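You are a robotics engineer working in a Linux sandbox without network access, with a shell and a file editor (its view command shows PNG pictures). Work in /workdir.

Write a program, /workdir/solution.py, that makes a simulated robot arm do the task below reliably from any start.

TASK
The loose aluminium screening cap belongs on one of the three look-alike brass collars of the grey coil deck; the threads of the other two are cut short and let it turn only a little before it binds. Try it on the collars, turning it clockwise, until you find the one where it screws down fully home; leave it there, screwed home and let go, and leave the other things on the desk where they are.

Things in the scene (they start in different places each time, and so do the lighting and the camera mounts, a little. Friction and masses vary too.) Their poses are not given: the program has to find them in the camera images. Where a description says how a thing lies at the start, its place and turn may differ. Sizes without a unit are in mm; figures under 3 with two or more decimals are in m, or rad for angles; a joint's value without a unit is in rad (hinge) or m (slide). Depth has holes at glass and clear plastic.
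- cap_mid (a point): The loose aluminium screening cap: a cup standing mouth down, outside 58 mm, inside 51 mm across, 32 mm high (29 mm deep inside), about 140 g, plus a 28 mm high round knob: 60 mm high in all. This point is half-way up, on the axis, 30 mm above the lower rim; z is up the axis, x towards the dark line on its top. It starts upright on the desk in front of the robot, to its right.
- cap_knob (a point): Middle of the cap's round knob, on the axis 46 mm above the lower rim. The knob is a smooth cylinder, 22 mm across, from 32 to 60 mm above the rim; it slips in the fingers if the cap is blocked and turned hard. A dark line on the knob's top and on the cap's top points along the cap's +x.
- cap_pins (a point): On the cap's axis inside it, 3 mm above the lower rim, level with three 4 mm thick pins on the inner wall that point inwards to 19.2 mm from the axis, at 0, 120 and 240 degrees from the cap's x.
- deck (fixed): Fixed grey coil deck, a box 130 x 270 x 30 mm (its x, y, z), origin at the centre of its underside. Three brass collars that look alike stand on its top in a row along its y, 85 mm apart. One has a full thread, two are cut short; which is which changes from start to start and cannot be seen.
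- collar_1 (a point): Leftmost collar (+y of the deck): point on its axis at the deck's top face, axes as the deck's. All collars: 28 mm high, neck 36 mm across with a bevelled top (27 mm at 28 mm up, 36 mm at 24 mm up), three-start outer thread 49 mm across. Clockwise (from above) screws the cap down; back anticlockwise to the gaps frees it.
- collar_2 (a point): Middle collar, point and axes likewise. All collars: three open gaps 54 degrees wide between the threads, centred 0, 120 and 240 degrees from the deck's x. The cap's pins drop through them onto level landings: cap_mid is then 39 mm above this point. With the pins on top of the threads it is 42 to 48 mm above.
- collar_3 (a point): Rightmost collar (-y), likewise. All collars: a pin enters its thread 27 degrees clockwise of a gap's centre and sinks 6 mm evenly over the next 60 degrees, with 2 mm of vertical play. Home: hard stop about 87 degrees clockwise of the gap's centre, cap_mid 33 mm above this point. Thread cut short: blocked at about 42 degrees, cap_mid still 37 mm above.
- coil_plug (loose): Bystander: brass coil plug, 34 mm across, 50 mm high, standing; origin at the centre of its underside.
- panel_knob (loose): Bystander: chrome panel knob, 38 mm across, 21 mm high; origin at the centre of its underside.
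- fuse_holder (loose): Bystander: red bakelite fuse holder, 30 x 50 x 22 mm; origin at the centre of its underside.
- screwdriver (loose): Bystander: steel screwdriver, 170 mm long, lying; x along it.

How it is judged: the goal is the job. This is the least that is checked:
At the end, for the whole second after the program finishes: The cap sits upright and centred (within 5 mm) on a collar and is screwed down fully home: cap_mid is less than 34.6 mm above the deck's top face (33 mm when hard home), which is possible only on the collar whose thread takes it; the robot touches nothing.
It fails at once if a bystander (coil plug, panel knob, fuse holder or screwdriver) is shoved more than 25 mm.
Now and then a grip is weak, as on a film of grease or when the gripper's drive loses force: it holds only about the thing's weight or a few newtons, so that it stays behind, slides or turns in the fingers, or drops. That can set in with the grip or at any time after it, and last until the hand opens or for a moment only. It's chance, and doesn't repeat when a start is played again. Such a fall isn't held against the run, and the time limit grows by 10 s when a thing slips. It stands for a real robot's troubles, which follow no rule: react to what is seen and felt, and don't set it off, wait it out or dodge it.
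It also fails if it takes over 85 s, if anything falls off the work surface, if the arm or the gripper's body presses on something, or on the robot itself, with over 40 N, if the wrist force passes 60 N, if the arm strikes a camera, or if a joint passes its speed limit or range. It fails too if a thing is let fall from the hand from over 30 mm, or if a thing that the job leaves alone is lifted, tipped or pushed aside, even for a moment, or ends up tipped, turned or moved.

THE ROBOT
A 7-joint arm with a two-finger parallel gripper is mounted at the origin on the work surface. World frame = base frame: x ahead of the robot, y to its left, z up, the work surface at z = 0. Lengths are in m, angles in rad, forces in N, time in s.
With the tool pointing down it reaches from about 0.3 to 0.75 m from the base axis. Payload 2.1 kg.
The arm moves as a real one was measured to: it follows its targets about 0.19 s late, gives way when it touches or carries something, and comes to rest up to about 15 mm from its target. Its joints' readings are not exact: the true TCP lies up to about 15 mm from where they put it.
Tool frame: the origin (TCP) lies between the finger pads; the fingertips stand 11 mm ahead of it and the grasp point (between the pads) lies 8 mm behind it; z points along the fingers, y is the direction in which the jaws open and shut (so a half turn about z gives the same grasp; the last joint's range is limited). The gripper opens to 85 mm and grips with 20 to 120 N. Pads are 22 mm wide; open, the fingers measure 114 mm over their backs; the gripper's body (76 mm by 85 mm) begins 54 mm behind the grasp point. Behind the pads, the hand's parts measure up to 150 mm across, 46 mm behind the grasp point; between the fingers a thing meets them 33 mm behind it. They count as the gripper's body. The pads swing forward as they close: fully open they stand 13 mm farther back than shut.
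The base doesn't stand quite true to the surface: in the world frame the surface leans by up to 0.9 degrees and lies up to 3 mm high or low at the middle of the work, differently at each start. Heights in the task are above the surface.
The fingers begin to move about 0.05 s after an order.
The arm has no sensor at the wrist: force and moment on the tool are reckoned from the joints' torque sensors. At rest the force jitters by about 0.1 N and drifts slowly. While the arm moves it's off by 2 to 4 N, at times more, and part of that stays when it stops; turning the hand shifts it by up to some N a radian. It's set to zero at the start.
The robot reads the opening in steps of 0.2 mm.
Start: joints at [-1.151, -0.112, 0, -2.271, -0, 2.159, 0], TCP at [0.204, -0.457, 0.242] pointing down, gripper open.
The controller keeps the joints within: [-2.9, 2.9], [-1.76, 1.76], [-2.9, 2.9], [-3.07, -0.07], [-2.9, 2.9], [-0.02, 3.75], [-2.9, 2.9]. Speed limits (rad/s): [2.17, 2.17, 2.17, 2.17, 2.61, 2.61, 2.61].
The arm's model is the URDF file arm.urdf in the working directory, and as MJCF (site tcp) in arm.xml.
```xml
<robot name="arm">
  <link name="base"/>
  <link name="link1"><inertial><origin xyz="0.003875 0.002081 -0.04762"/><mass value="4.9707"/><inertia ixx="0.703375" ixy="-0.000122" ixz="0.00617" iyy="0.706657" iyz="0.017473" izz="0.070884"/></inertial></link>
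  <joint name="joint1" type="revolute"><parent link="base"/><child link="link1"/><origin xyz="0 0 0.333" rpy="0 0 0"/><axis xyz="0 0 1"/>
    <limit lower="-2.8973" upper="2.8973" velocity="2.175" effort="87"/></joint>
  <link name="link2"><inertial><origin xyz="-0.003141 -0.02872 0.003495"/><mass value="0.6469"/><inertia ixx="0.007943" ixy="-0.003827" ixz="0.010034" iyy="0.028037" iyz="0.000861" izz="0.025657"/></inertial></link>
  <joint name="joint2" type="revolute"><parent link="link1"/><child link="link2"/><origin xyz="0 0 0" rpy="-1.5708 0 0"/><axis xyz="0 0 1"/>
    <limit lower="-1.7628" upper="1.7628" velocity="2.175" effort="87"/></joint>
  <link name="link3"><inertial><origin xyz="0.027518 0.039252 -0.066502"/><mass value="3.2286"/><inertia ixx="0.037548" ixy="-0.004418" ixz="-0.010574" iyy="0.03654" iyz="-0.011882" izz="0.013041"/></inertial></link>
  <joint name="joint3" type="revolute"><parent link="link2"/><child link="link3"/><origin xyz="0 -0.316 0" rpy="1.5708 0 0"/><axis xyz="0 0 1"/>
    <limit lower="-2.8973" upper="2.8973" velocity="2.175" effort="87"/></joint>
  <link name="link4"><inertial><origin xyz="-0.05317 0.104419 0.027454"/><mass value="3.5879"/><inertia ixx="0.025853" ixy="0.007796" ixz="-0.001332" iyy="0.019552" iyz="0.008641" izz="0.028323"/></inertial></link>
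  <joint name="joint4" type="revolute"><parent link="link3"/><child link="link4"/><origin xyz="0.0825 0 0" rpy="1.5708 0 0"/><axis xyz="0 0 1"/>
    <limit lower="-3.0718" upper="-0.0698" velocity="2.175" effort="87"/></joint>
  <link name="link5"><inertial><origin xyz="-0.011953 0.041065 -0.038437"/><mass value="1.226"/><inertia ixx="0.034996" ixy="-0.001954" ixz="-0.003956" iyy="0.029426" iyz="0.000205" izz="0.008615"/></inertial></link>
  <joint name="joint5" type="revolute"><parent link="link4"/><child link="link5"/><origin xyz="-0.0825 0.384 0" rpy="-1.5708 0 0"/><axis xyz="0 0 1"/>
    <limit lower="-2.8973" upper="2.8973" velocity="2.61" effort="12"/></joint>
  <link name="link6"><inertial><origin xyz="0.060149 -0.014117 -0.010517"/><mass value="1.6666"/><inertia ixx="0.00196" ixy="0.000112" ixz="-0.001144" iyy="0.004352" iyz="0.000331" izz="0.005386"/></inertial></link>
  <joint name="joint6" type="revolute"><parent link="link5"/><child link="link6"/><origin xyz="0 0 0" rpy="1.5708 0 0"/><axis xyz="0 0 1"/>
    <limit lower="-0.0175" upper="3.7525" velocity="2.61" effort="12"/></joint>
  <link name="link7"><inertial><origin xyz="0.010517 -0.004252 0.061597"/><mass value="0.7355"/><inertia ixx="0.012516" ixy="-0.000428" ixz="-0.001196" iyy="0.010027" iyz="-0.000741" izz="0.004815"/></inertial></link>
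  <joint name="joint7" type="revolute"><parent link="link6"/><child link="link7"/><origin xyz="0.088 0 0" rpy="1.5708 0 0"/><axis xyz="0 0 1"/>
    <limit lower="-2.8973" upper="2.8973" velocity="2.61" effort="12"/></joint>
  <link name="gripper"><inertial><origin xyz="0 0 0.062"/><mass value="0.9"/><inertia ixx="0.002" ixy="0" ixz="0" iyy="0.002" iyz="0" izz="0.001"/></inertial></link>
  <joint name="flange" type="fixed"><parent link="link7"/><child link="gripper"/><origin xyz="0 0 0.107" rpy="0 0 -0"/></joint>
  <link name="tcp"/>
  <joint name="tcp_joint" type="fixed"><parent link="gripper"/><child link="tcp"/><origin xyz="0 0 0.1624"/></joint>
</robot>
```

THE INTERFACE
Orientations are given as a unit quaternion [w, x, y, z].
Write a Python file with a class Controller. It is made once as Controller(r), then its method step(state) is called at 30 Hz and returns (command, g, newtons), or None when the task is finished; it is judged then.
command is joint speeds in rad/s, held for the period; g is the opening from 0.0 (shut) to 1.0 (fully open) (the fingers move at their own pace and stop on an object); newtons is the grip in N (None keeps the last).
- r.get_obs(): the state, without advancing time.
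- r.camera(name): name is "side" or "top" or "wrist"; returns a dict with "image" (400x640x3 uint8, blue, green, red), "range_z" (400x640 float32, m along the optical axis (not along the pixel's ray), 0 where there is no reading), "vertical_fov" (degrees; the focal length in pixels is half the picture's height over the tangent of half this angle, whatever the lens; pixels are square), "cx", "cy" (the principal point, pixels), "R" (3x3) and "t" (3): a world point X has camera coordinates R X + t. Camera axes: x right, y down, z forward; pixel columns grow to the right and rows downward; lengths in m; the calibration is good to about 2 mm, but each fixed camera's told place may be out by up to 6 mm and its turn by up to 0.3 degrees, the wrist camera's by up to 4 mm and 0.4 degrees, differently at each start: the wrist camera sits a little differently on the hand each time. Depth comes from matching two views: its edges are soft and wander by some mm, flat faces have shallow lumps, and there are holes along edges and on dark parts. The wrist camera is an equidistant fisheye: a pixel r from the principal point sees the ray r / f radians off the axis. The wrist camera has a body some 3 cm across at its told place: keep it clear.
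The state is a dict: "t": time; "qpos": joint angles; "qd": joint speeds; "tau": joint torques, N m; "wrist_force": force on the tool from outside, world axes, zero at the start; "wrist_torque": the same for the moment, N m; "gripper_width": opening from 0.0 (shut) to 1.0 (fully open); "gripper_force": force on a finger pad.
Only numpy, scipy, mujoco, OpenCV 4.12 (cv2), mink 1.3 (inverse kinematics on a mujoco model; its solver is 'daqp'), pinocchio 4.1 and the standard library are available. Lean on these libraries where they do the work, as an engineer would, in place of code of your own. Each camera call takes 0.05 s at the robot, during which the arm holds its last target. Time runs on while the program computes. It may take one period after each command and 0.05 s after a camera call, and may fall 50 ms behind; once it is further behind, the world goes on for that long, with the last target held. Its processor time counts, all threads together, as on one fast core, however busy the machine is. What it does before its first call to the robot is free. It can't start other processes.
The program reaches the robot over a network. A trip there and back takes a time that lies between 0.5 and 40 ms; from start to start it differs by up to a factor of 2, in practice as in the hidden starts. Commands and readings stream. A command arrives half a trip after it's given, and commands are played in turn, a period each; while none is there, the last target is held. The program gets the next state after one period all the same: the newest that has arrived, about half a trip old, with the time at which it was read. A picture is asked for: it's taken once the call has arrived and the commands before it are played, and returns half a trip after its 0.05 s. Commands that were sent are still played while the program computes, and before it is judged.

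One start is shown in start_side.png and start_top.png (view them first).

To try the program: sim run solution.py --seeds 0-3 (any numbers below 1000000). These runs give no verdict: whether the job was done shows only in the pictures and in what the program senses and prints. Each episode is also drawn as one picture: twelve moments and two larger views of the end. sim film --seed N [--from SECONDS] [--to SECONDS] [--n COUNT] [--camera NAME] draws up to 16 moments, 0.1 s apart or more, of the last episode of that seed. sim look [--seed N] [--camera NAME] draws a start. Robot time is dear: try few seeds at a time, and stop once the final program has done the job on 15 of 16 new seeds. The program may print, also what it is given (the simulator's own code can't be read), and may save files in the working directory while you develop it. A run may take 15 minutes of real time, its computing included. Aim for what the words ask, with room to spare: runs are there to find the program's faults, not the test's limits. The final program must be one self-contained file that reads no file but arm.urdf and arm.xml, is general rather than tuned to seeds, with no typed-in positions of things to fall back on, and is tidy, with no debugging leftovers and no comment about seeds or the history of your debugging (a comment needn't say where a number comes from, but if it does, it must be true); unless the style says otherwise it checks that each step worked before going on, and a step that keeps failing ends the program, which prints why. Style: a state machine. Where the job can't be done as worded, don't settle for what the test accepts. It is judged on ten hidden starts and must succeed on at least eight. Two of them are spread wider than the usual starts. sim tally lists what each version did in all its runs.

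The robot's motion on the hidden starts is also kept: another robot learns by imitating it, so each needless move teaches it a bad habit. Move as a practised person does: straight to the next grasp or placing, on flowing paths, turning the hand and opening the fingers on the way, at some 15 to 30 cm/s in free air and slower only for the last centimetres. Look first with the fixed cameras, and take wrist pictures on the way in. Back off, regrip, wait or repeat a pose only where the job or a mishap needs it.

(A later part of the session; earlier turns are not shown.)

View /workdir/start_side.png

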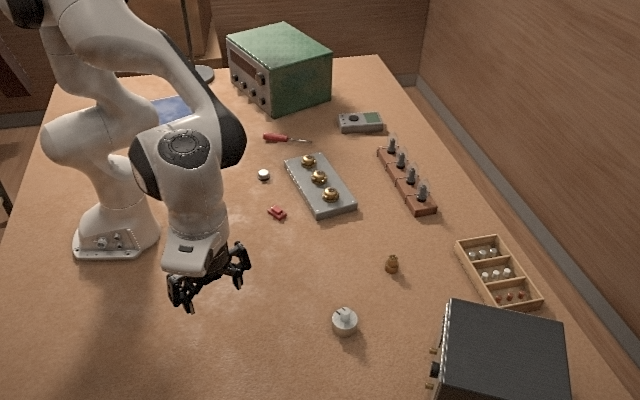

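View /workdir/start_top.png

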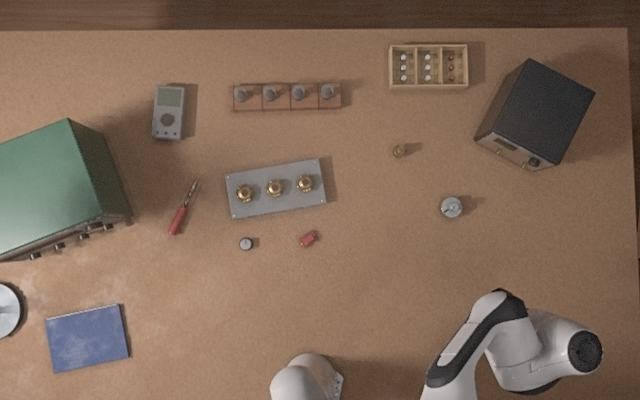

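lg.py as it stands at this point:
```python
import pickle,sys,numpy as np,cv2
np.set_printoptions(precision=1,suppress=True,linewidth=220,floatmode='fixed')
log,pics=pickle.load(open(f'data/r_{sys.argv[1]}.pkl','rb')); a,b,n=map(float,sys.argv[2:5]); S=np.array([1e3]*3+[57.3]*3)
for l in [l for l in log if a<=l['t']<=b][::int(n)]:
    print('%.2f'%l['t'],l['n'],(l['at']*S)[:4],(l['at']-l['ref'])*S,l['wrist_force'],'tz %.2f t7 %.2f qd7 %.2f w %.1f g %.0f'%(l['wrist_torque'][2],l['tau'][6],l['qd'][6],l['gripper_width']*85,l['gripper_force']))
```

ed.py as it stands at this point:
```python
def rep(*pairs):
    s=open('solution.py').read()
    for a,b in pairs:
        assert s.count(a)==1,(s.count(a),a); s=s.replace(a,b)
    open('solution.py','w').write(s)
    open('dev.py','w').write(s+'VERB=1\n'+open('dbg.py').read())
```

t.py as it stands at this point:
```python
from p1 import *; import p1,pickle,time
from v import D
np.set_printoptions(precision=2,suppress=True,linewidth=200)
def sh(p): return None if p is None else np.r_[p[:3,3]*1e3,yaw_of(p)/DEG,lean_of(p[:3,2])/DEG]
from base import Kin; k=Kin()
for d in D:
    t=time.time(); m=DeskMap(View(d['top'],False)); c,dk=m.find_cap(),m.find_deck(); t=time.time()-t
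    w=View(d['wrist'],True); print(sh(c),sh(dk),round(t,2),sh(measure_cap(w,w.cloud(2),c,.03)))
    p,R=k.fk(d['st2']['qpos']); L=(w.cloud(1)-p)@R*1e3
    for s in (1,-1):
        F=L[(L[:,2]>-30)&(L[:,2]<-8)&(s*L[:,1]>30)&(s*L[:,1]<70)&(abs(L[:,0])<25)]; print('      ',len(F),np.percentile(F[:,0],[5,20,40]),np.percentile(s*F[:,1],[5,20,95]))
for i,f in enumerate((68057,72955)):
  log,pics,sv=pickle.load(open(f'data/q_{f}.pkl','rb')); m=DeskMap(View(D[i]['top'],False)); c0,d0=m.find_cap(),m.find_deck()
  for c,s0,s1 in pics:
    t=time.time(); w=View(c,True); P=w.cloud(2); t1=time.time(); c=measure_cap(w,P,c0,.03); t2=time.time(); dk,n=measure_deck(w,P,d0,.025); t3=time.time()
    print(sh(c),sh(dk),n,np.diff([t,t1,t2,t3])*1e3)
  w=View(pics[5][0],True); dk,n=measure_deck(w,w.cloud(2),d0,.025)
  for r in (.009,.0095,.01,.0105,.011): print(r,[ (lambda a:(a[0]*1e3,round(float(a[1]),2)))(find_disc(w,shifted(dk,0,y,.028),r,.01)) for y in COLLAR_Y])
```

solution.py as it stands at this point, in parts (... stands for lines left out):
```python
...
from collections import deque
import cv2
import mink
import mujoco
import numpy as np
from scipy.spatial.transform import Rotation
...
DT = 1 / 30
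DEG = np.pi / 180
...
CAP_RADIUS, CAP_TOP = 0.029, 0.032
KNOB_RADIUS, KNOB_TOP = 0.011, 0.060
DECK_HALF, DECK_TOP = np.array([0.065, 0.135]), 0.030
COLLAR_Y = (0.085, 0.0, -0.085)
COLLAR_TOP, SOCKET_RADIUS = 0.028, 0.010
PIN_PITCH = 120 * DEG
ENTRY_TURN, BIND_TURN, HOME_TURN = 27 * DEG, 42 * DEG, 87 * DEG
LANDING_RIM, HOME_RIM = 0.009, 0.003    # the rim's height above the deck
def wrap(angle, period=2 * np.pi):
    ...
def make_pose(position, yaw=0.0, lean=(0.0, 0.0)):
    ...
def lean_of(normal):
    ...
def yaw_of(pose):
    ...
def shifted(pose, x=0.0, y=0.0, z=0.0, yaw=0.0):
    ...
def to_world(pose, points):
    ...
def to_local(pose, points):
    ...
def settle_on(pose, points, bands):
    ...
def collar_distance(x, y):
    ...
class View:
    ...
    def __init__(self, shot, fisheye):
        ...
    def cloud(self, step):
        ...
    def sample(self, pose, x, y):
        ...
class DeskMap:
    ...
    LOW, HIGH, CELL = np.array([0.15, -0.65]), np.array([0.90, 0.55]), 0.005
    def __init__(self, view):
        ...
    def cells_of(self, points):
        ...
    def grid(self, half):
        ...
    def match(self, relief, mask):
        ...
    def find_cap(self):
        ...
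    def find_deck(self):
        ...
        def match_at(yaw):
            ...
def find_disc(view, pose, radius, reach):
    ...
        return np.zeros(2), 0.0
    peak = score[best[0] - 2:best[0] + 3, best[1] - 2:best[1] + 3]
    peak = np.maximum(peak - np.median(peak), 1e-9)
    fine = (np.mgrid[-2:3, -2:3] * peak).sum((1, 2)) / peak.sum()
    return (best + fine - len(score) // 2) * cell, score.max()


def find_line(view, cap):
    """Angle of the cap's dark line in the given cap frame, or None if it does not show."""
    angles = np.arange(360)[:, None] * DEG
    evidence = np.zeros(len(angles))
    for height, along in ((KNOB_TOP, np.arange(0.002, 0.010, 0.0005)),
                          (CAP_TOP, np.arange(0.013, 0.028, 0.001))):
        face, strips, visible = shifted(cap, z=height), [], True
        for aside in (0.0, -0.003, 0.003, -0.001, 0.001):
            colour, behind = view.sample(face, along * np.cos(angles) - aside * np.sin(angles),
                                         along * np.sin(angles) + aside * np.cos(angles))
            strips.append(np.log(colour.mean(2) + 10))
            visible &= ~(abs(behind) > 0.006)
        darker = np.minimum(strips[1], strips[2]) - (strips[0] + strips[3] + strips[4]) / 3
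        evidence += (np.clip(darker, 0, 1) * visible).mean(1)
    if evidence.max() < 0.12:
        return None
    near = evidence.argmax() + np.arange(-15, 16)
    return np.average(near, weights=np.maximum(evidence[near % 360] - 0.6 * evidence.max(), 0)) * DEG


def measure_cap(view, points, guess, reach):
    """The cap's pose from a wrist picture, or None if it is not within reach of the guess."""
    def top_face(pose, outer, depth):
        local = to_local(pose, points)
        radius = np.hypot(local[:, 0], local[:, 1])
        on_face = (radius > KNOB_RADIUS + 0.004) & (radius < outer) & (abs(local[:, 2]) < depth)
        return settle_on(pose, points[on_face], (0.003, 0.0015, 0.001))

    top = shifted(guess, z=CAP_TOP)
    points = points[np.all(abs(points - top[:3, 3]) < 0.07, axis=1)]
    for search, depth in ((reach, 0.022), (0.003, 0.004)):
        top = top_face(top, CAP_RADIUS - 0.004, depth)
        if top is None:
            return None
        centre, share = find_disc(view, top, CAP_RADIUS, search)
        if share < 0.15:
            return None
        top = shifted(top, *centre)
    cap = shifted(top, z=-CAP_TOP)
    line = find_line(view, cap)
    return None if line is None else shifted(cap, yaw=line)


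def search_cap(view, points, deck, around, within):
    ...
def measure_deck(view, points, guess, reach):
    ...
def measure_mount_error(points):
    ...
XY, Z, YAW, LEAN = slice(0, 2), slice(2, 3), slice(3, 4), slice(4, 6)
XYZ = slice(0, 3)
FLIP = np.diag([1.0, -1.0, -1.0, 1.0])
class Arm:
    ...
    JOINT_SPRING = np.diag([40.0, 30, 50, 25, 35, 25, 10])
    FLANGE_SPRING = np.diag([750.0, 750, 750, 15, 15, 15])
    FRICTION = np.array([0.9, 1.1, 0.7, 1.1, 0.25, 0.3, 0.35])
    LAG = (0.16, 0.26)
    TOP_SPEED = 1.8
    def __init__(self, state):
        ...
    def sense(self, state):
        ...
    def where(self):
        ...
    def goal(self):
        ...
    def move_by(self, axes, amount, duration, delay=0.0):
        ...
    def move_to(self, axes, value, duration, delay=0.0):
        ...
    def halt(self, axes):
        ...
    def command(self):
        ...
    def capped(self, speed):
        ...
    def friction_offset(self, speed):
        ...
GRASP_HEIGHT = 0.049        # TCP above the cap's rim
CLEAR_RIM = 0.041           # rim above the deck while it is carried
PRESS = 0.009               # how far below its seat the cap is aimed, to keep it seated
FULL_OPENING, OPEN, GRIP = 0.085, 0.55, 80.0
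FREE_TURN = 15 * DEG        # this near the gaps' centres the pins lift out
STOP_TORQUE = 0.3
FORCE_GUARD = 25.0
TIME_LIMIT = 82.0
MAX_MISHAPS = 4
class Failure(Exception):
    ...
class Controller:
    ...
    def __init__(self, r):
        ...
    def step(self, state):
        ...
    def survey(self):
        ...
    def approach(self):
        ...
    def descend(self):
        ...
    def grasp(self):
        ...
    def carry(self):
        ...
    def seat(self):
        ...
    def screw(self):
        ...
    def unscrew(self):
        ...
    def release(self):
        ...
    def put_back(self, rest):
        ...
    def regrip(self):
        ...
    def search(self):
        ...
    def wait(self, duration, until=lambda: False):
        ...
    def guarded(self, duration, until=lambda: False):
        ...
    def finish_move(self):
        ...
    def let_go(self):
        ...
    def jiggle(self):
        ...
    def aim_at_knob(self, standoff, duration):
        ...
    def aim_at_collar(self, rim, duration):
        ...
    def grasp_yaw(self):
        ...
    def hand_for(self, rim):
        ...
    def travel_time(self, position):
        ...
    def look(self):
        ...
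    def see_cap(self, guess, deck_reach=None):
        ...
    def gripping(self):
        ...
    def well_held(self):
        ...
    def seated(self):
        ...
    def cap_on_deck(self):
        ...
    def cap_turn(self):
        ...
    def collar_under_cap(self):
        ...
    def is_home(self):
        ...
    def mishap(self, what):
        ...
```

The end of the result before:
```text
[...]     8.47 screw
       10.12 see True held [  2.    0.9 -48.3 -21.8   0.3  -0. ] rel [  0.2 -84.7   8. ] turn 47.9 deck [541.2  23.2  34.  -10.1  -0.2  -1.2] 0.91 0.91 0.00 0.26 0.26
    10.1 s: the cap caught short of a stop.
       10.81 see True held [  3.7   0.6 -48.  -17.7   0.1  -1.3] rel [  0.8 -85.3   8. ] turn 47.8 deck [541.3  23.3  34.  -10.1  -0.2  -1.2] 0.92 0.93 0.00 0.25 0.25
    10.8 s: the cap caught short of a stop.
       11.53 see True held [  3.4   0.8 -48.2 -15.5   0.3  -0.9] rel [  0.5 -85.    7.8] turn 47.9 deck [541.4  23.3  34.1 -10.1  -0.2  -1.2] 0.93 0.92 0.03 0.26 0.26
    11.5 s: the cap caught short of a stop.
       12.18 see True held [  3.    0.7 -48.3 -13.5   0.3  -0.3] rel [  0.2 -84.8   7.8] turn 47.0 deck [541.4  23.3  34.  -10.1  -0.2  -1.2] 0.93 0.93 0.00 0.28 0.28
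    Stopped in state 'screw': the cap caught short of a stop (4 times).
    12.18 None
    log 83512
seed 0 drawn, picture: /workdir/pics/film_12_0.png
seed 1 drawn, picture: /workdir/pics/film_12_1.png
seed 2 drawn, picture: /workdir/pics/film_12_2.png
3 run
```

```bash
cd /workdir; cat > k.py <<'E'
from solution import *; import pickle,sys
o=[]
for k,ts in ((47211,(3.33,7.16,8.84,9.87,22.28)),(83512,(4.07,5.86,8.47,10.12,12.18)),(78917,(3.21,5,9.13,15.15,16.27))):
    log,pics=pickle.load(open(f'data/r_{k}.pkl','rb')); r=[]
    for t in ts:
        p=min(pics,key=lambda p:abs(p['t']-t)); v=View.__new__(View); v.__dict__=p['v']
        g=p['hand']@p['held'] if t not in (3.33,4.07,3.21,16.27) else p['cap']
        c=measure_cap(v,v.cloud(2),g,.01)
        a=v.sample(shifted(c,z=KNOB_TOP),*np.mgrid[-120:120,-120:120]*.000125)[0].astype('u1'); cv2.circle(a,(120,120),88,(0,0,255)); cv2.line(a,(120,120),(120,208),(0,0,255))
        b=v.sample(shifted(c,z=CAP_TOP),*np.mgrid[-120:120,-120:120]*.0003)[0].astype('u1'); cv2.circle(b,(120,120),97,(0,0,255))
        r.append(np.vstack([a,b]))
    o.append(np.hstack(r))
cv2.imwrite('a.png',np.vstack(o))
E
python k.py; python lg.py 78917 5 7.7 3;python lg.py 83512 5.8 8.5 3; python lg.py 47211 1.8 3.4 3
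```

View /workdir/a.png

```text
5.00 seat [ 516.2 -221.9  122.1   -2.2] [-24.8 -22.3  -0.8  -4.7  -0.3  -0.1] [-6.2 -1.7 -3.9] tz 0.29 t7 -0.06 qd7 -0.17 w 19.4 g 78
5.15 seat [ 532.3 -202.5  121.6    1.2] [-13.5  -7.0  -1.9  -1.9  -0.3  -0.0] [-7.0 -1.5 -1.5] tz 0.32 t7 -0.06 qd7 -0.06 w 19.4 g 78
5.25 seat [ 538.4 -195.7  121.1    2.4] [-8.8  0.2 -3.4 -0.4 -0.3  0.1] [-5.8 -2.8 -3.5] tz 0.27 t7 -0.10 qd7 -0.05 w 19.4 g 78
5.35 seat [ 542.4 -193.2  121.1    2.8] [-5.8  3.4 -2.7  0.3 -0.3  0.2] [-5.9 -0.2 -2.8] tz 0.29 t7 0.13 qd7 0.00 w 19.4 g 78
5.45 seat [ 544.8 -194.1  121.7    2.8] [-3.8  2.7  1.4  0.3 -0.3  0.2] [-5.8 -2.2 -2.0] tz 0.26 t7 0.33 qd7 -0.00 w 19.4 g 78
5.55 seat [ 546.4 -195.7  121.8    2.7] [-2.2  1.1  7.1  0.2 -0.3  0.1] [-5.1 -0.9 -2.5] tz 0.24 t7 0.28 qd7 0.00 w 19.4 g 78
5.65 seat [ 546.3 -196.6  120.1    2.6] [-2.3  0.4 11.8  0.2 -0.3  0.3] [-6.0 -1.3 -2.1] tz 0.28 t7 0.22 qd7 -0.00 w 19.4 g 78
5.75 seat [ 545.2 -197.1  116.3    2.6] [-3.6  0.1 14.8  0.1 -0.2  0.5] [-4.2 -0.5 -0.6] tz 0.19 t7 0.04 qd7 0.00 w 19.4 g 78
5.85 seat [ 545.0 -197.9  111.1    2.5] [-3.8 -0.6 16.0  0.0 -0.2  0.6] [-4.0  0.1 -1.2] tz 0.21 t7 -0.04 qd7 -0.00 w 19.4 g 78
5.95 seat [ 547.4 -199.4  106.3    2.4] [-1.5 -2.0 16.8 -0.0 -0.3  0.1] [-3.4 -2.2 -1.9] tz 0.19 t7 -0.12 qd7 0.00 w 19.4 g 78
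6.05 seat [ 548.2 -199.8  103.2    2.4] [-0.8 -2.3 17.4 -0.1 -0.2  0.0] [-8.1  1.2  6.7] tz 0.31 t7 -0.03 qd7 -0.01 w 19.4 g 79
6.15 seat [ 548.3 -199.6  103.3    2.4] [-0.6 -2.1 18.9 -0.1 -0.2  0.0] [-6.4  1.1  5.5] tz 0.27 t7 -0.03 qd7 -0.00 w 19.4 g 79
6.25 seat [ 548.4 -199.6  103.2    2.4] [-0.6 -2.1 18.8 -0.1 -0.2  0.0] [-6.4  0.9  6.2] tz 0.27 t7 -0.04 qd7 0.00 w 19.4 g 79
6.35 seat [ 548.4 -199.6  103.2    2.4] [-0.6 -2.1 18.8 -0.1 -0.2  0.0] [-6.2  1.1  6.1] tz 0.26 t7 -0.02 qd7 0.00 w 19.4 g 79
6.45 seat [ 548.4 -199.6  103.2    2.4] [-0.6 -2.1 18.8 -0.1 -0.2  0.0] [-6.2  1.0  6.1] tz 0.26 t7 -0.01 qd7 -0.00 w 19.4 g 79
6.55 seat [ 548.4 -199.6  103.2    2.4] [-0.6 -2.1 18.8 -0.1 -0.2  0.0] [-6.2  1.0  6.1] tz 0.26 t7 -0.00 qd7 -0.00 w 19.4 g 79
6.65 seat [ 548.4 -199.6  103.2    2.4] [-0.6 -2.1 18.8 -0.1 -0.2  0.0] [-6.3  1.0  6.0] tz 0.25 t7 0.00 qd7 -0.00 w 19.4 g 79
6.75 seat [ 548.4 -199.6  103.2    2.4] [-0.9 -2.1 18.8 -0.1 -0.2  0.0] [-6.2  1.1  6.2] tz 0.26 t7 0.01 qd7 -0.00 w 19.4 g 79
6.85 seat [ 548.4 -199.6  103.2    2.4] [-4.6 -2.1 18.8 -0.1 -0.2  0.0] [-6.2  1.0  6.1] tz 0.27 t7 0.01 qd7 0.00 w 19.4 g 79
6.95 seat [ 548.4 -199.6  103.2    2.4] [-7.6 -3.1 18.8 -0.1 -0.2  0.0] [-6.4  0.9  6.1] tz 0.26 t7 0.04 qd7 0.00 w 19.4 g 79
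7.05 seat [ 548.7 -199.5  103.2    2.4] [-5.5 -6.8 18.8 -0.1 -0.2 -0.0] [-7.7  0.1  6.0] tz 0.30 t7 0.10 qd7 -0.00 w 19.4 g 79
7.15 seat [ 548.9 -198.3  101.6    2.5] [-1.5 -7.7 17.2  0.0 -0.1  0.1] [-5.9 -1.7  2.4] tz 0.24 t7 0.22 qd7 0.00 w 19.4 g 79
7.25 seat [ 549.5 -196.5   96.0    2.7] [ 3.5 -5.6 11.6  0.2 -0.1  0.2] [-2.6 -4.7 -3.8] tz 0.18 t7 0.16 qd7 0.00 w 19.4 g 79
7.35 seat [ 550.1 -196.5   94.0    2.7] [ 4.4 -2.8  9.6  0.2 -0.1  0.1] [-5.0 -3.5  3.5] tz 0.23 t7 0.16 qd7 -0.00 w 19.4 g 79
7.45 seat [ 550.2 -196.5   94.0    2.7] [ 1.6 -0.2  9.6  0.2 -0.1  0.1] [-4.8 -3.8  3.0] tz 0.20 t7 0.10 qd7 0.00 w 19.4 g 79
7.55 seat [ 550.2 -196.5   94.0    2.7] [ 0.4 -0.1  9.6  0.2 -0.1  0.1] [-4.7 -3.2  3.1] tz 0.21 t7 0.07 qd7 0.00 w 19.4 g 79
7.70 screw [ 550.2 -196.5   94.0    2.7] [ 0.4 -0.1  9.5  2.3 -0.1  0.1] [-4.6 -3.0  3.0] tz 0.19 t7 0.06 qd7 0.00 w 19.4 g 79
5.83 carry [ 551.8 -108.4  116.2   -1.9] [ 28.8 -31.2  -4.7  -7.3   0.1   0.6] [ 0.1 -1.9  0.3] tz 0.03 t7 -0.41 qd7 -0.32 w 19.4 g 78
5.97 seat [535.7 -84.1 117.0   2.9] [ 16.5 -16.4  -4.1  -5.3   0.1   0.1] [-1.4 -0.1 -1.6] tz -0.01 t7 -0.33 qd7 -0.21 w 19.4 g 78
6.08 seat [528.2 -72.8 118.6   5.3] [ 9.4 -9.2 -3.1 -5.3  0.3 -0.6] [-0.8  1.4 -1.4] tz -0.01 t7 -0.46 qd7 -0.27 w 19.4 g 78
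6.17 seat [523.9 -65.4 120.3   7.8] [ 3.8 -2.5 -0.4 -4.4  0.4 -1.1] [ 0.0  0.7 -2.1] tz 0.09 t7 -0.31 qd7 -0.29 w 19.4 g 78
6.28 seat [523.3 -61.5 121.3  10.0] [ 2.6  1.1  4.0 -3.0  0.3 -1.2] [ 1.5 -2.2 -3.2] tz 0.09 t7 -0.31 qd7 -0.25 w 19.4 g 78
6.38 seat [522.1 -60.2 120.8  11.6] [ 1.3  2.4  9.0 -1.3  0.2 -0.9] [-0.5 -0.3 -2.0] tz -0.01 t7 -0.37 qd7 -0.17 w 19.4 g 78
6.47 seat [521.4 -60.5 119.1  12.4] [ 0.5  2.2 13.8 -0.5  0.1 -0.7] [-2.1 -0.3 -2.4] tz -0.15 t7 -0.51 qd7 -0.07 w 19.4 g 78
6.58 seat [520.0 -61.0 115.6  12.7] [-1.0  1.8 17.1 -0.3  0.1 -0.4] [-0.1  0.4 -1.1] tz 0.01 t7 -0.39 qd7 -0.02 w 19.4 g 78
6.67 seat [519.6 -61.6 110.4  12.8] [-1.5  1.1 18.4 -0.2  0.0 -0.2] [ 0.4  0.2 -0.9] tz 0.03 t7 -0.37 qd7 -0.02 w 19.4 g 78
6.78 seat [521.2 -62.5 104.9  12.9] [ 0.0  0.3 18.3 -0.1 -0.0 -0.4] [ 2.3 -0.8  0.5] tz 0.06 t7 -0.35 qd7 -0.02 w 19.4 g 78
6.88 seat [522.3 -63.2 100.7  13.0] [ 1.0 -0.4 17.9  0.0 -0.0 -0.5] [-2.2  3.8 11.4] tz 0.04 t7 -0.29 qd7 -0.02 w 19.4 g 80
6.97 seat [522.4 -63.0 100.8  13.0] [ 1.1 -0.1 19.4  0.1 -0.0 -0.5] [-2.9  2.7  9.4] tz -0.01 t7 -0.32 qd7 0.00 w 19.4 g 79
7.08 seat [522.4 -63.0 100.8  13.0] [ 1.1 -0.1 19.4  0.1 -0.0 -0.5] [-2.8  2.6  9.3] tz -0.02 t7 -0.26 qd7 0.00 w 19.4 g 79
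7.17 seat [522.4 -63.0 100.8  13.0] [ 1.1 -0.1 19.4  0.1 -0.0 -0.5] [-2.9  2.8  9.3] tz -0.03 t7 -0.22 qd7 0.00 w 19.4 g 79
7.28 seat [522.4 -63.0 100.8  13.0] [ 1.1 -0.1 19.4  0.1 -0.0 -0.5] [-3.1  2.6  9.5] tz -0.04 t7 -0.20 qd7 -0.00 w 19.4 g 79
7.38 seat [522.4 -63.0 100.8  13.0] [ 1.1 -0.1 19.4  0.1 -0.0 -0.5] [-3.1  2.8  9.4] tz -0.04 t7 -0.18 qd7 -0.00 w 19.4 g 79
7.47 seat [522.4 -63.0 100.8  13.0] [ 1.1 -0.1 19.4  0.1 -0.0 -0.5] [-3.3  2.8  9.4] tz -0.04 t7 -0.16 qd7 0.00 w 19.4 g 79
7.58 seat [522.4 -63.0 100.8  13.0] [ 0.7 -0.1 19.4  0.1 -0.0 -0.5] [-3.1  2.8  9.3] tz -0.05 t7 -0.15 qd7 -0.00 w 19.4 g 79
7.67 seat [522.4 -63.0 100.8  13.0] [-2.9 -0.1 19.4  0.1 -0.0 -0.5] [-3.1  2.7  9.3] tz -0.03 t7 -0.14 qd7 0.00 w 19.4 g 79
7.78 seat [522.4 -63.0 100.8  13.0] [-5.9 -1.2 19.4  0.1 -0.0 -0.5] [-3.1  2.9  9.3] tz -0.04 t7 -0.13 qd7 0.00 w 19.4 g 79
7.88 seat [522.6 -63.0 100.8  13.0] [-4.0 -4.8 19.4  0.1 -0.0 -0.5] [-3.7  2.2  8.9] tz -0.03 t7 -0.09 qd7 0.00 w 19.4 g 79
7.97 seat [523.1 -62.2 100.1  13.1] [ 0.3 -6.3 18.7  0.1 -0.0 -0.6] [-0.9 -0.5  6.8] tz -0.01 t7 0.09 qd7 -0.00 w 19.4 g 79
8.07 seat [522.7 -60.5  95.6  13.3] [ 4.3 -4.3 14.2  0.3  0.0 -0.4] [0.3 1.9 2.1] tz -0.06 t7 0.13 qd7 0.01 w 19.4 g 79
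8.18 seat [523.0 -59.8  91.4  13.4] [ 6.2 -0.9 10.0  0.4  0.0 -0.4] [-3.4 -0.5 12.2] tz -0.05 t7 0.10 qd7 -0.00 w 19.4 g 80
8.28 seat [523.1 -59.8  91.5  13.4] [ 3.2  0.7 10.1  0.4  0.0 -0.4] [-1.0  0.2  4.1] tz -0.06 t7 0.05 qd7 -0.00 w 19.4 g 79
8.38 seat [523.1 -59.8  91.5  13.4] [ 0.3  0.0 10.1  0.4  0.0 -0.4] [-1.1  0.3  4.0] tz -0.06 t7 0.02 qd7 0.00 w 19.4 g 79
8.47 screw [523.2 -59.8  91.5  13.4] [ 0.3  0.0 10.1  1.2  0.0 -0.4] [-0.7  0.3  3.9] tz -0.02 t7 0.07 qd7 -0.00 w 19.4 g 79
1.80 descend [ 372.8 -262.8  134.2  -43.0] [-8.8 -6.7 24.3 15.1  0.7 -0.6] [ 0.2  2.4 -0.5] tz 0.10 t7 0.70 qd7 1.09 w 46.8 g 0
1.90 descend [ 379.0 -256.6  125.0  -48.9] [-2.1  1.8 22.0 17.2  0.9 -0.7] [2.9 0.4 0.4] tz 0.19 t7 0.73 qd7 1.39 w 46.8 g 0
2.00 descend [ 382.2 -254.6  115.9  -56.1] [ 1.5  5.6 17.7 15.9  0.8 -0.7] [1.8 2.2 2.1] tz 0.15 t7 0.58 qd7 1.44 w 46.8 g 0
2.16 descend [ 381.9 -257.6  104.0  -66.6] [ 0.5  3.0 10.1  7.6  0.5 -0.4] [-0.8  1.8 -1.1] tz -0.10 t7 0.04 qd7 0.82 w 46.8 g 0
2.26 descend [ 381.3 -259.2   99.5  -70.4] [-2.1  0.9 11.0  3.9  0.3 -0.2] [ 1.6  3.2 -0.1] tz 0.13 t7 0.41 qd7 0.55 w 46.8 g 0
2.36 descend [ 381.5 -260.0   96.2  -72.6] [-3.2 -0.3 15.2  1.7  0.2 -0.2] [1.0 1.6 0.3] tz 0.07 t7 0.39 qd7 0.25 w 46.8 g 0
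2.46 descend [ 382.3 -260.4   92.4  -73.5] [-2.6 -0.5 19.9  0.8  0.1 -0.2] [-0.9  0.9 -0.0] tz -0.08 t7 0.30 qd7 0.13 w 46.8 g 0
2.56 descend [ 383.1 -260.9   86.9  -74.0] [-1.7 -0.8 22.2  0.3  0.1 -0.3] [0.6 1.8 1.4] tz 0.04 t7 0.43 qd7 0.09 w 46.8 g 0
2.66 descend [ 383.7 -261.2   79.4  -74.3] [-1.1 -1.0 20.4  0.0  0.0 -0.3] [-0.3  0.1  0.3] tz -0.03 t7 0.37 qd7 0.07 w 46.8 g 0
2.76 descend [ 384.2 -261.5   71.4  -74.4] [-0.6 -1.2 14.6 -0.1  0.0 -0.2] [0.6 0.7 0.3] tz 0.05 t7 0.44 qd7 0.05 w 46.8 g 0
2.86 descend [ 384.8 -261.8   64.5  -74.5] [ 0.0 -1.5  7.7 -0.2  0.0 -0.1] [0.4 0.7 0.5] tz 0.03 t7 0.42 qd7 0.03 w 46.8 g 0
2.96 grasp [ 385.4 -262.2   60.1  -74.5] [ 0.7 -1.8  3.3 -0.2  0.1  0.0] [-1.0  0.8  1.1] tz -0.08 t7 0.32 qd7 0.01 w 46.8 g 0
3.06 grasp [ 386.0 -262.5   58.4  -74.5] [ 1.2 -2.2  1.6 -0.2  0.1  0.0] [0.5 1.7 1.9] tz 0.03 t7 0.42 qd7 0.00 w 40.8 g 0
3.16 grasp [ 386.2 -262.7   58.3  -74.5] [ 1.5 -2.4  1.5 -0.2  0.0 -0.0] [0.3 1.8 1.3] tz 0.01 t7 0.40 qd7 0.00 w 26.1 g 0
3.26 grasp [ 386.8 -263.0   58.8  -74.5] [ 2.1 -2.7  2.0 -0.2 -0.1 -0.1] [ 0.8  1.8 -0.9] tz 0.04 t7 0.40 qd7 -0.00 w 18.9 g 78
```

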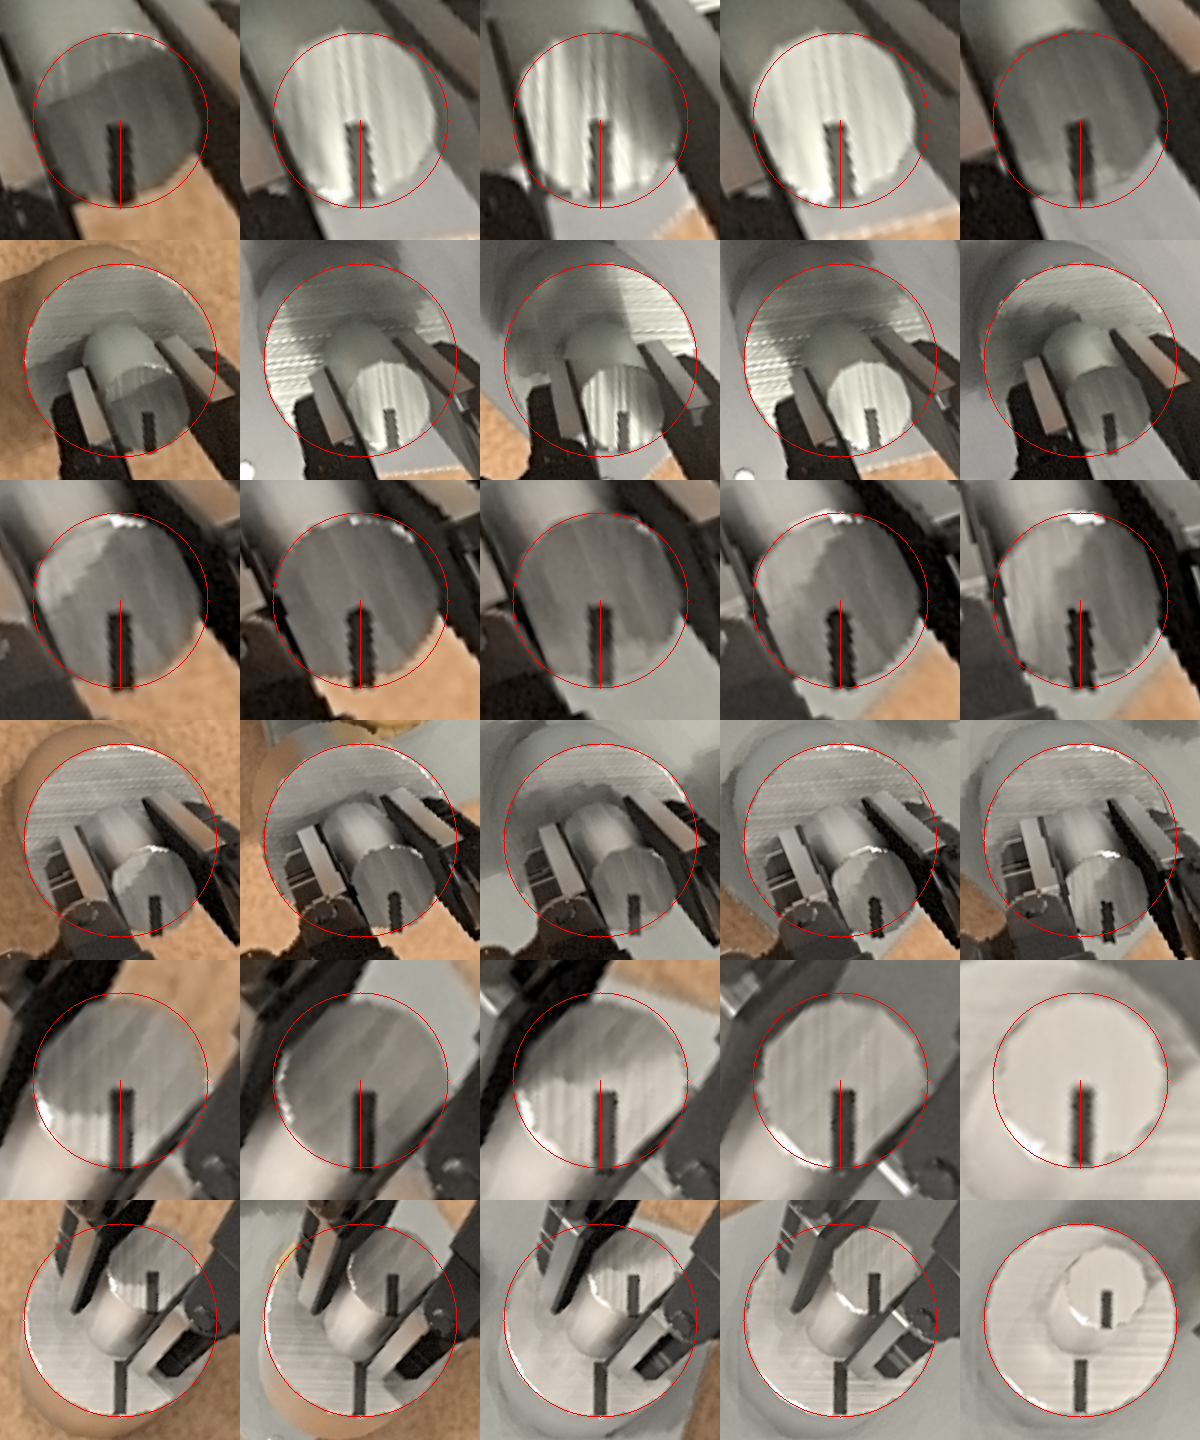

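```bash
cd /workdir; cat > plant.py <<'E'
import numpy as np, mujoco
Kq=np.array([40.,30,50,25,35,25,10]);Dq=np.array([4.,6,5,5,3,2,1]);Kx=np.array([750.]*3+[15]*3);Dx=np.array([37.]*3+[2]*3)
class Plant:
    H=1/120
    def __init__(s,p,q0):
        s.m=m=mujoco.MjModel.from_xml_path('arm.xml'); m.opt.gravity[:]=0; m.opt.timestep=s.H; m.opt.integrator=3; m.opt.noslip_iterations=5
        s.delay,s.tf=p[:2]; m.dof_frictionloss[:]=p[2:9]; m.dof_damping[:]=p[9:16]+Dq; s.b=np.zeros(7); s.b[[1,3,5]]=p[16:19]; s.dx=p[19]
        m.dof_solimp[:,:2]=.999
        s.d=mujoco.MjData(m); s.d.qpos[:]=q0; s.f=np.array(q0); s.J=np.zeros((6,7)); s.gid=m.body('gripper').id
    def sub(s,qt):
        d,m,J=s.d,s.m,s.J; s.f+=(qt-s.f)*(1-np.exp(-s.H/s.tf)); mujoco.mj_step1(m,d); mujoco.mj_jacBody(m,d,J[:3],J[3:],s.gid); e=s.f-d.qpos
        d.qfrc_applied[:]=Kq*e+J.T@(Kx*(J@e)-s.dx*Dx*(J@d.qvel))+s.b; mujoco.mj_step2(m,d)
E
cat > fit.py <<'E'
from plant import *; import pickle,sys
from scipy.optimize import least_squares
np.set_printoptions(precision=3,suppress=True,linewidth=200)
f=sys.argv[1]; log,_,_=pickle.load(open(f'data/q_{f}.pkl','rb'))
t=np.array([l['t'] for l in log]); q=np.array([l['qpos'] for l in log]); qt=np.array([l['qt'] for l in log])
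T=[0];Q=[q[0]]
for i in range(len(t)-1): T+=[max(t[i+1]-1/30,T[-1]+1e-6),t[i+1]]; Q+=[Q[-1],qt[i]]
Q=np.array(Q); ts=np.arange(0,t[-1],Plant.H); idx=np.minimum((t/Plant.H).round().astype(int),len(ts)-1)
def res(p):
    P=Plant(p,q[0]); U=np.array([np.interp(ts-p[0],T,Q[:,j]) for j in range(7)]).T; o=[]
    for u in U: o.append(P.d.qpos.copy()); P.sub(u)
    return np.r_[(np.array(o)[idx]-q).ravel()*1e3,(p-p0)/sc*.3]
p0=np.array([.04,.05,1.1,1.5,1,1.3,.4,.35,.4,1,1,1,1,.3,.3,.1,1,-.5,0,1]); sc=np.r_[.02,.02,[.3]*7,[1]*7,.5,.5,.2,.3]
r=least_squares(res,p0,x_scale=sc,diff_step=1e-2,bounds=(np.r_[0,.005,[.01]*7,[-.9]*7,[-5]*3,0],10),max_nfev=25)
print(r.x,r.fun[:-20].reshape(-1,7).std(0)); np.save(f'data/plant_{f}.npy',r.x)
E
export OMP_NUM_THREADS=1; python fit.py 68057 & python fit.py 72955; wait
python - <<'E'
from ed import rep
s=open('solution.py').read(); a=s.index('def find_line'); b=s.index('def measure_cap')
rep((s[a:b],'''def line_darkness(view, face, along, aside, angle):
    """How much darker than both its flanks a strip of the line's width is; 0 where it is hidden."""
    strips, visible = [], True
    for across in aside + np.array([-0.003, 0.003, -0.001, 0.0, 0.001])[:, None, None]:
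        colour, behind = view.sample(face, along * np.cos(angle) - across * np.sin(angle),
                                     along * np.sin(angle) + across * np.cos(angle))
        strips.append(np.log(colour.mean(2) + 10))
        visible &= ~(abs(behind) > 0.006)
    return np.maximum(np.minimum(*strips[:2]) - np.mean(strips[2:], axis=0), 0) * visible


def find_line(view, cap):
    """Angle of the cap's dark line in the given cap frame, or None if it does not show."""
    pieces = ((shifted(cap, z=KNOB_TOP), np.arange(0.002, 0.0095, 0.0004)),
              (shifted(cap, z=CAP_TOP), np.arange(0.014, 0.028, 0.0007)))
    angles = np.arange(0, 360, 2)[:, None] * DEG
    evidence = sum(line_darkness(view, face, along, 0.0, angles).clip(0, 1).mean(1) for face, along in pieces)
    if evidence.max() < 0.12:
        return None
    angle = angles[evidence.argmax(), 0]

    # Fit the line's own direction, letting each piece lie a little off the assumed axis.
    aside = np.arange(-0.002, 0.00201, 0.0001)[:, None]
    rows = [[0, 0.15, 0, 0], [0, 0, 0.8, 0]]
    for piece, (face, along) in enumerate(pieces):
        darkness = line_darkness(view, face, along, aside, angle)
        for distance, profile in zip(along, darkness.T):
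            if profile.max() > max(0.2, 0.5 * darkness.max()):
                middle = np.average(aside[:, 0], weights=np.maximum(profile - 0.5 * profile.max(), 0))
                rows.append([distance, piece == 0, piece == 1, middle])
    rows = np.array(rows)
    return angle + np.clip(np.linalg.lstsq(rows[:, :3], rows[:, 3], rcond=None)[0][0], -0.25, 0.25)


'''))
E
cat > k2.py <<'E'
from solution import *; import pickle,sys
for k in sys.argv[1:]:
    log,pics=pickle.load(open(f'data/r_{k}.pkl','rb')); r=[]
    mount=np.linalg.inv(pics[2]['hand'])@pics[2]['v']['pose']
    for p,n in zip(pics[2:],pics[3:]):
        v=View.__new__(View); v.__dict__=p['v']
        c=measure_cap(v,v.cloud(2),n['cap'],.01); r.append('%.1f:%s'%(p['t'],c is not None and round(yaw_of(mount@np.linalg.inv(v.pose)@c)/DEG,1)))
    print(*r)
E
python k2.py 47211 83512 78917
```

```text
[ 0.027  0.112  0.777  1.47   1.069  1.045  0.4    0.574  0.433 -0.204  2.053 -0.9   -0.9    0.336 -0.743 -0.661  1.506 -0.675 -0.046  0.586] [1.659 1.231 1.029 1.066 0.023 2.092 1.958]
[ 0.024  0.114  0.784  1.514  1.085  1.057  0.4    0.581  0.4   -0.37   0.98  -0.9   -0.9    0.311 -0.9   -0.663  1.373 -0.658 -0.032  0.608] [1.64  1.514 0.917 1.255 0.026 2.238 1.952]
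3.3:-9.9 3.9:-13.3 4.9:-11.8 5.7:-13.6 7.2:-16.5 8.8:-9.5 9.9:-18.1 10.3:-15.8 10.8:-15.3 11.2:-13.6 12.4:-15.1 14.1:-8.2 15.1:-16.7 15.4:-15.9 16.4:-17.5 17.0:-16.2 17.5:-20.0 17.9:-13.5 18.3:-19.4 19.4:-17.9 22.3:-14.6
4.1:-18.7 4.7:-16.9 5.3:-15.3 5.9:-18.0 8.5:-18.0 10.1:-15.6 10.8:-12.6 11.5:-10.9
3.2:-136.0 3.8:-136.0 4.4:-136.1 5.0:-136.1 7.6:-136.5 9.1:-134.7 10.1:-136.1 10.6:-136.8 11.0:-136.2 11.4:-136.2 12.5:-136.0 15.2:-134.7
```

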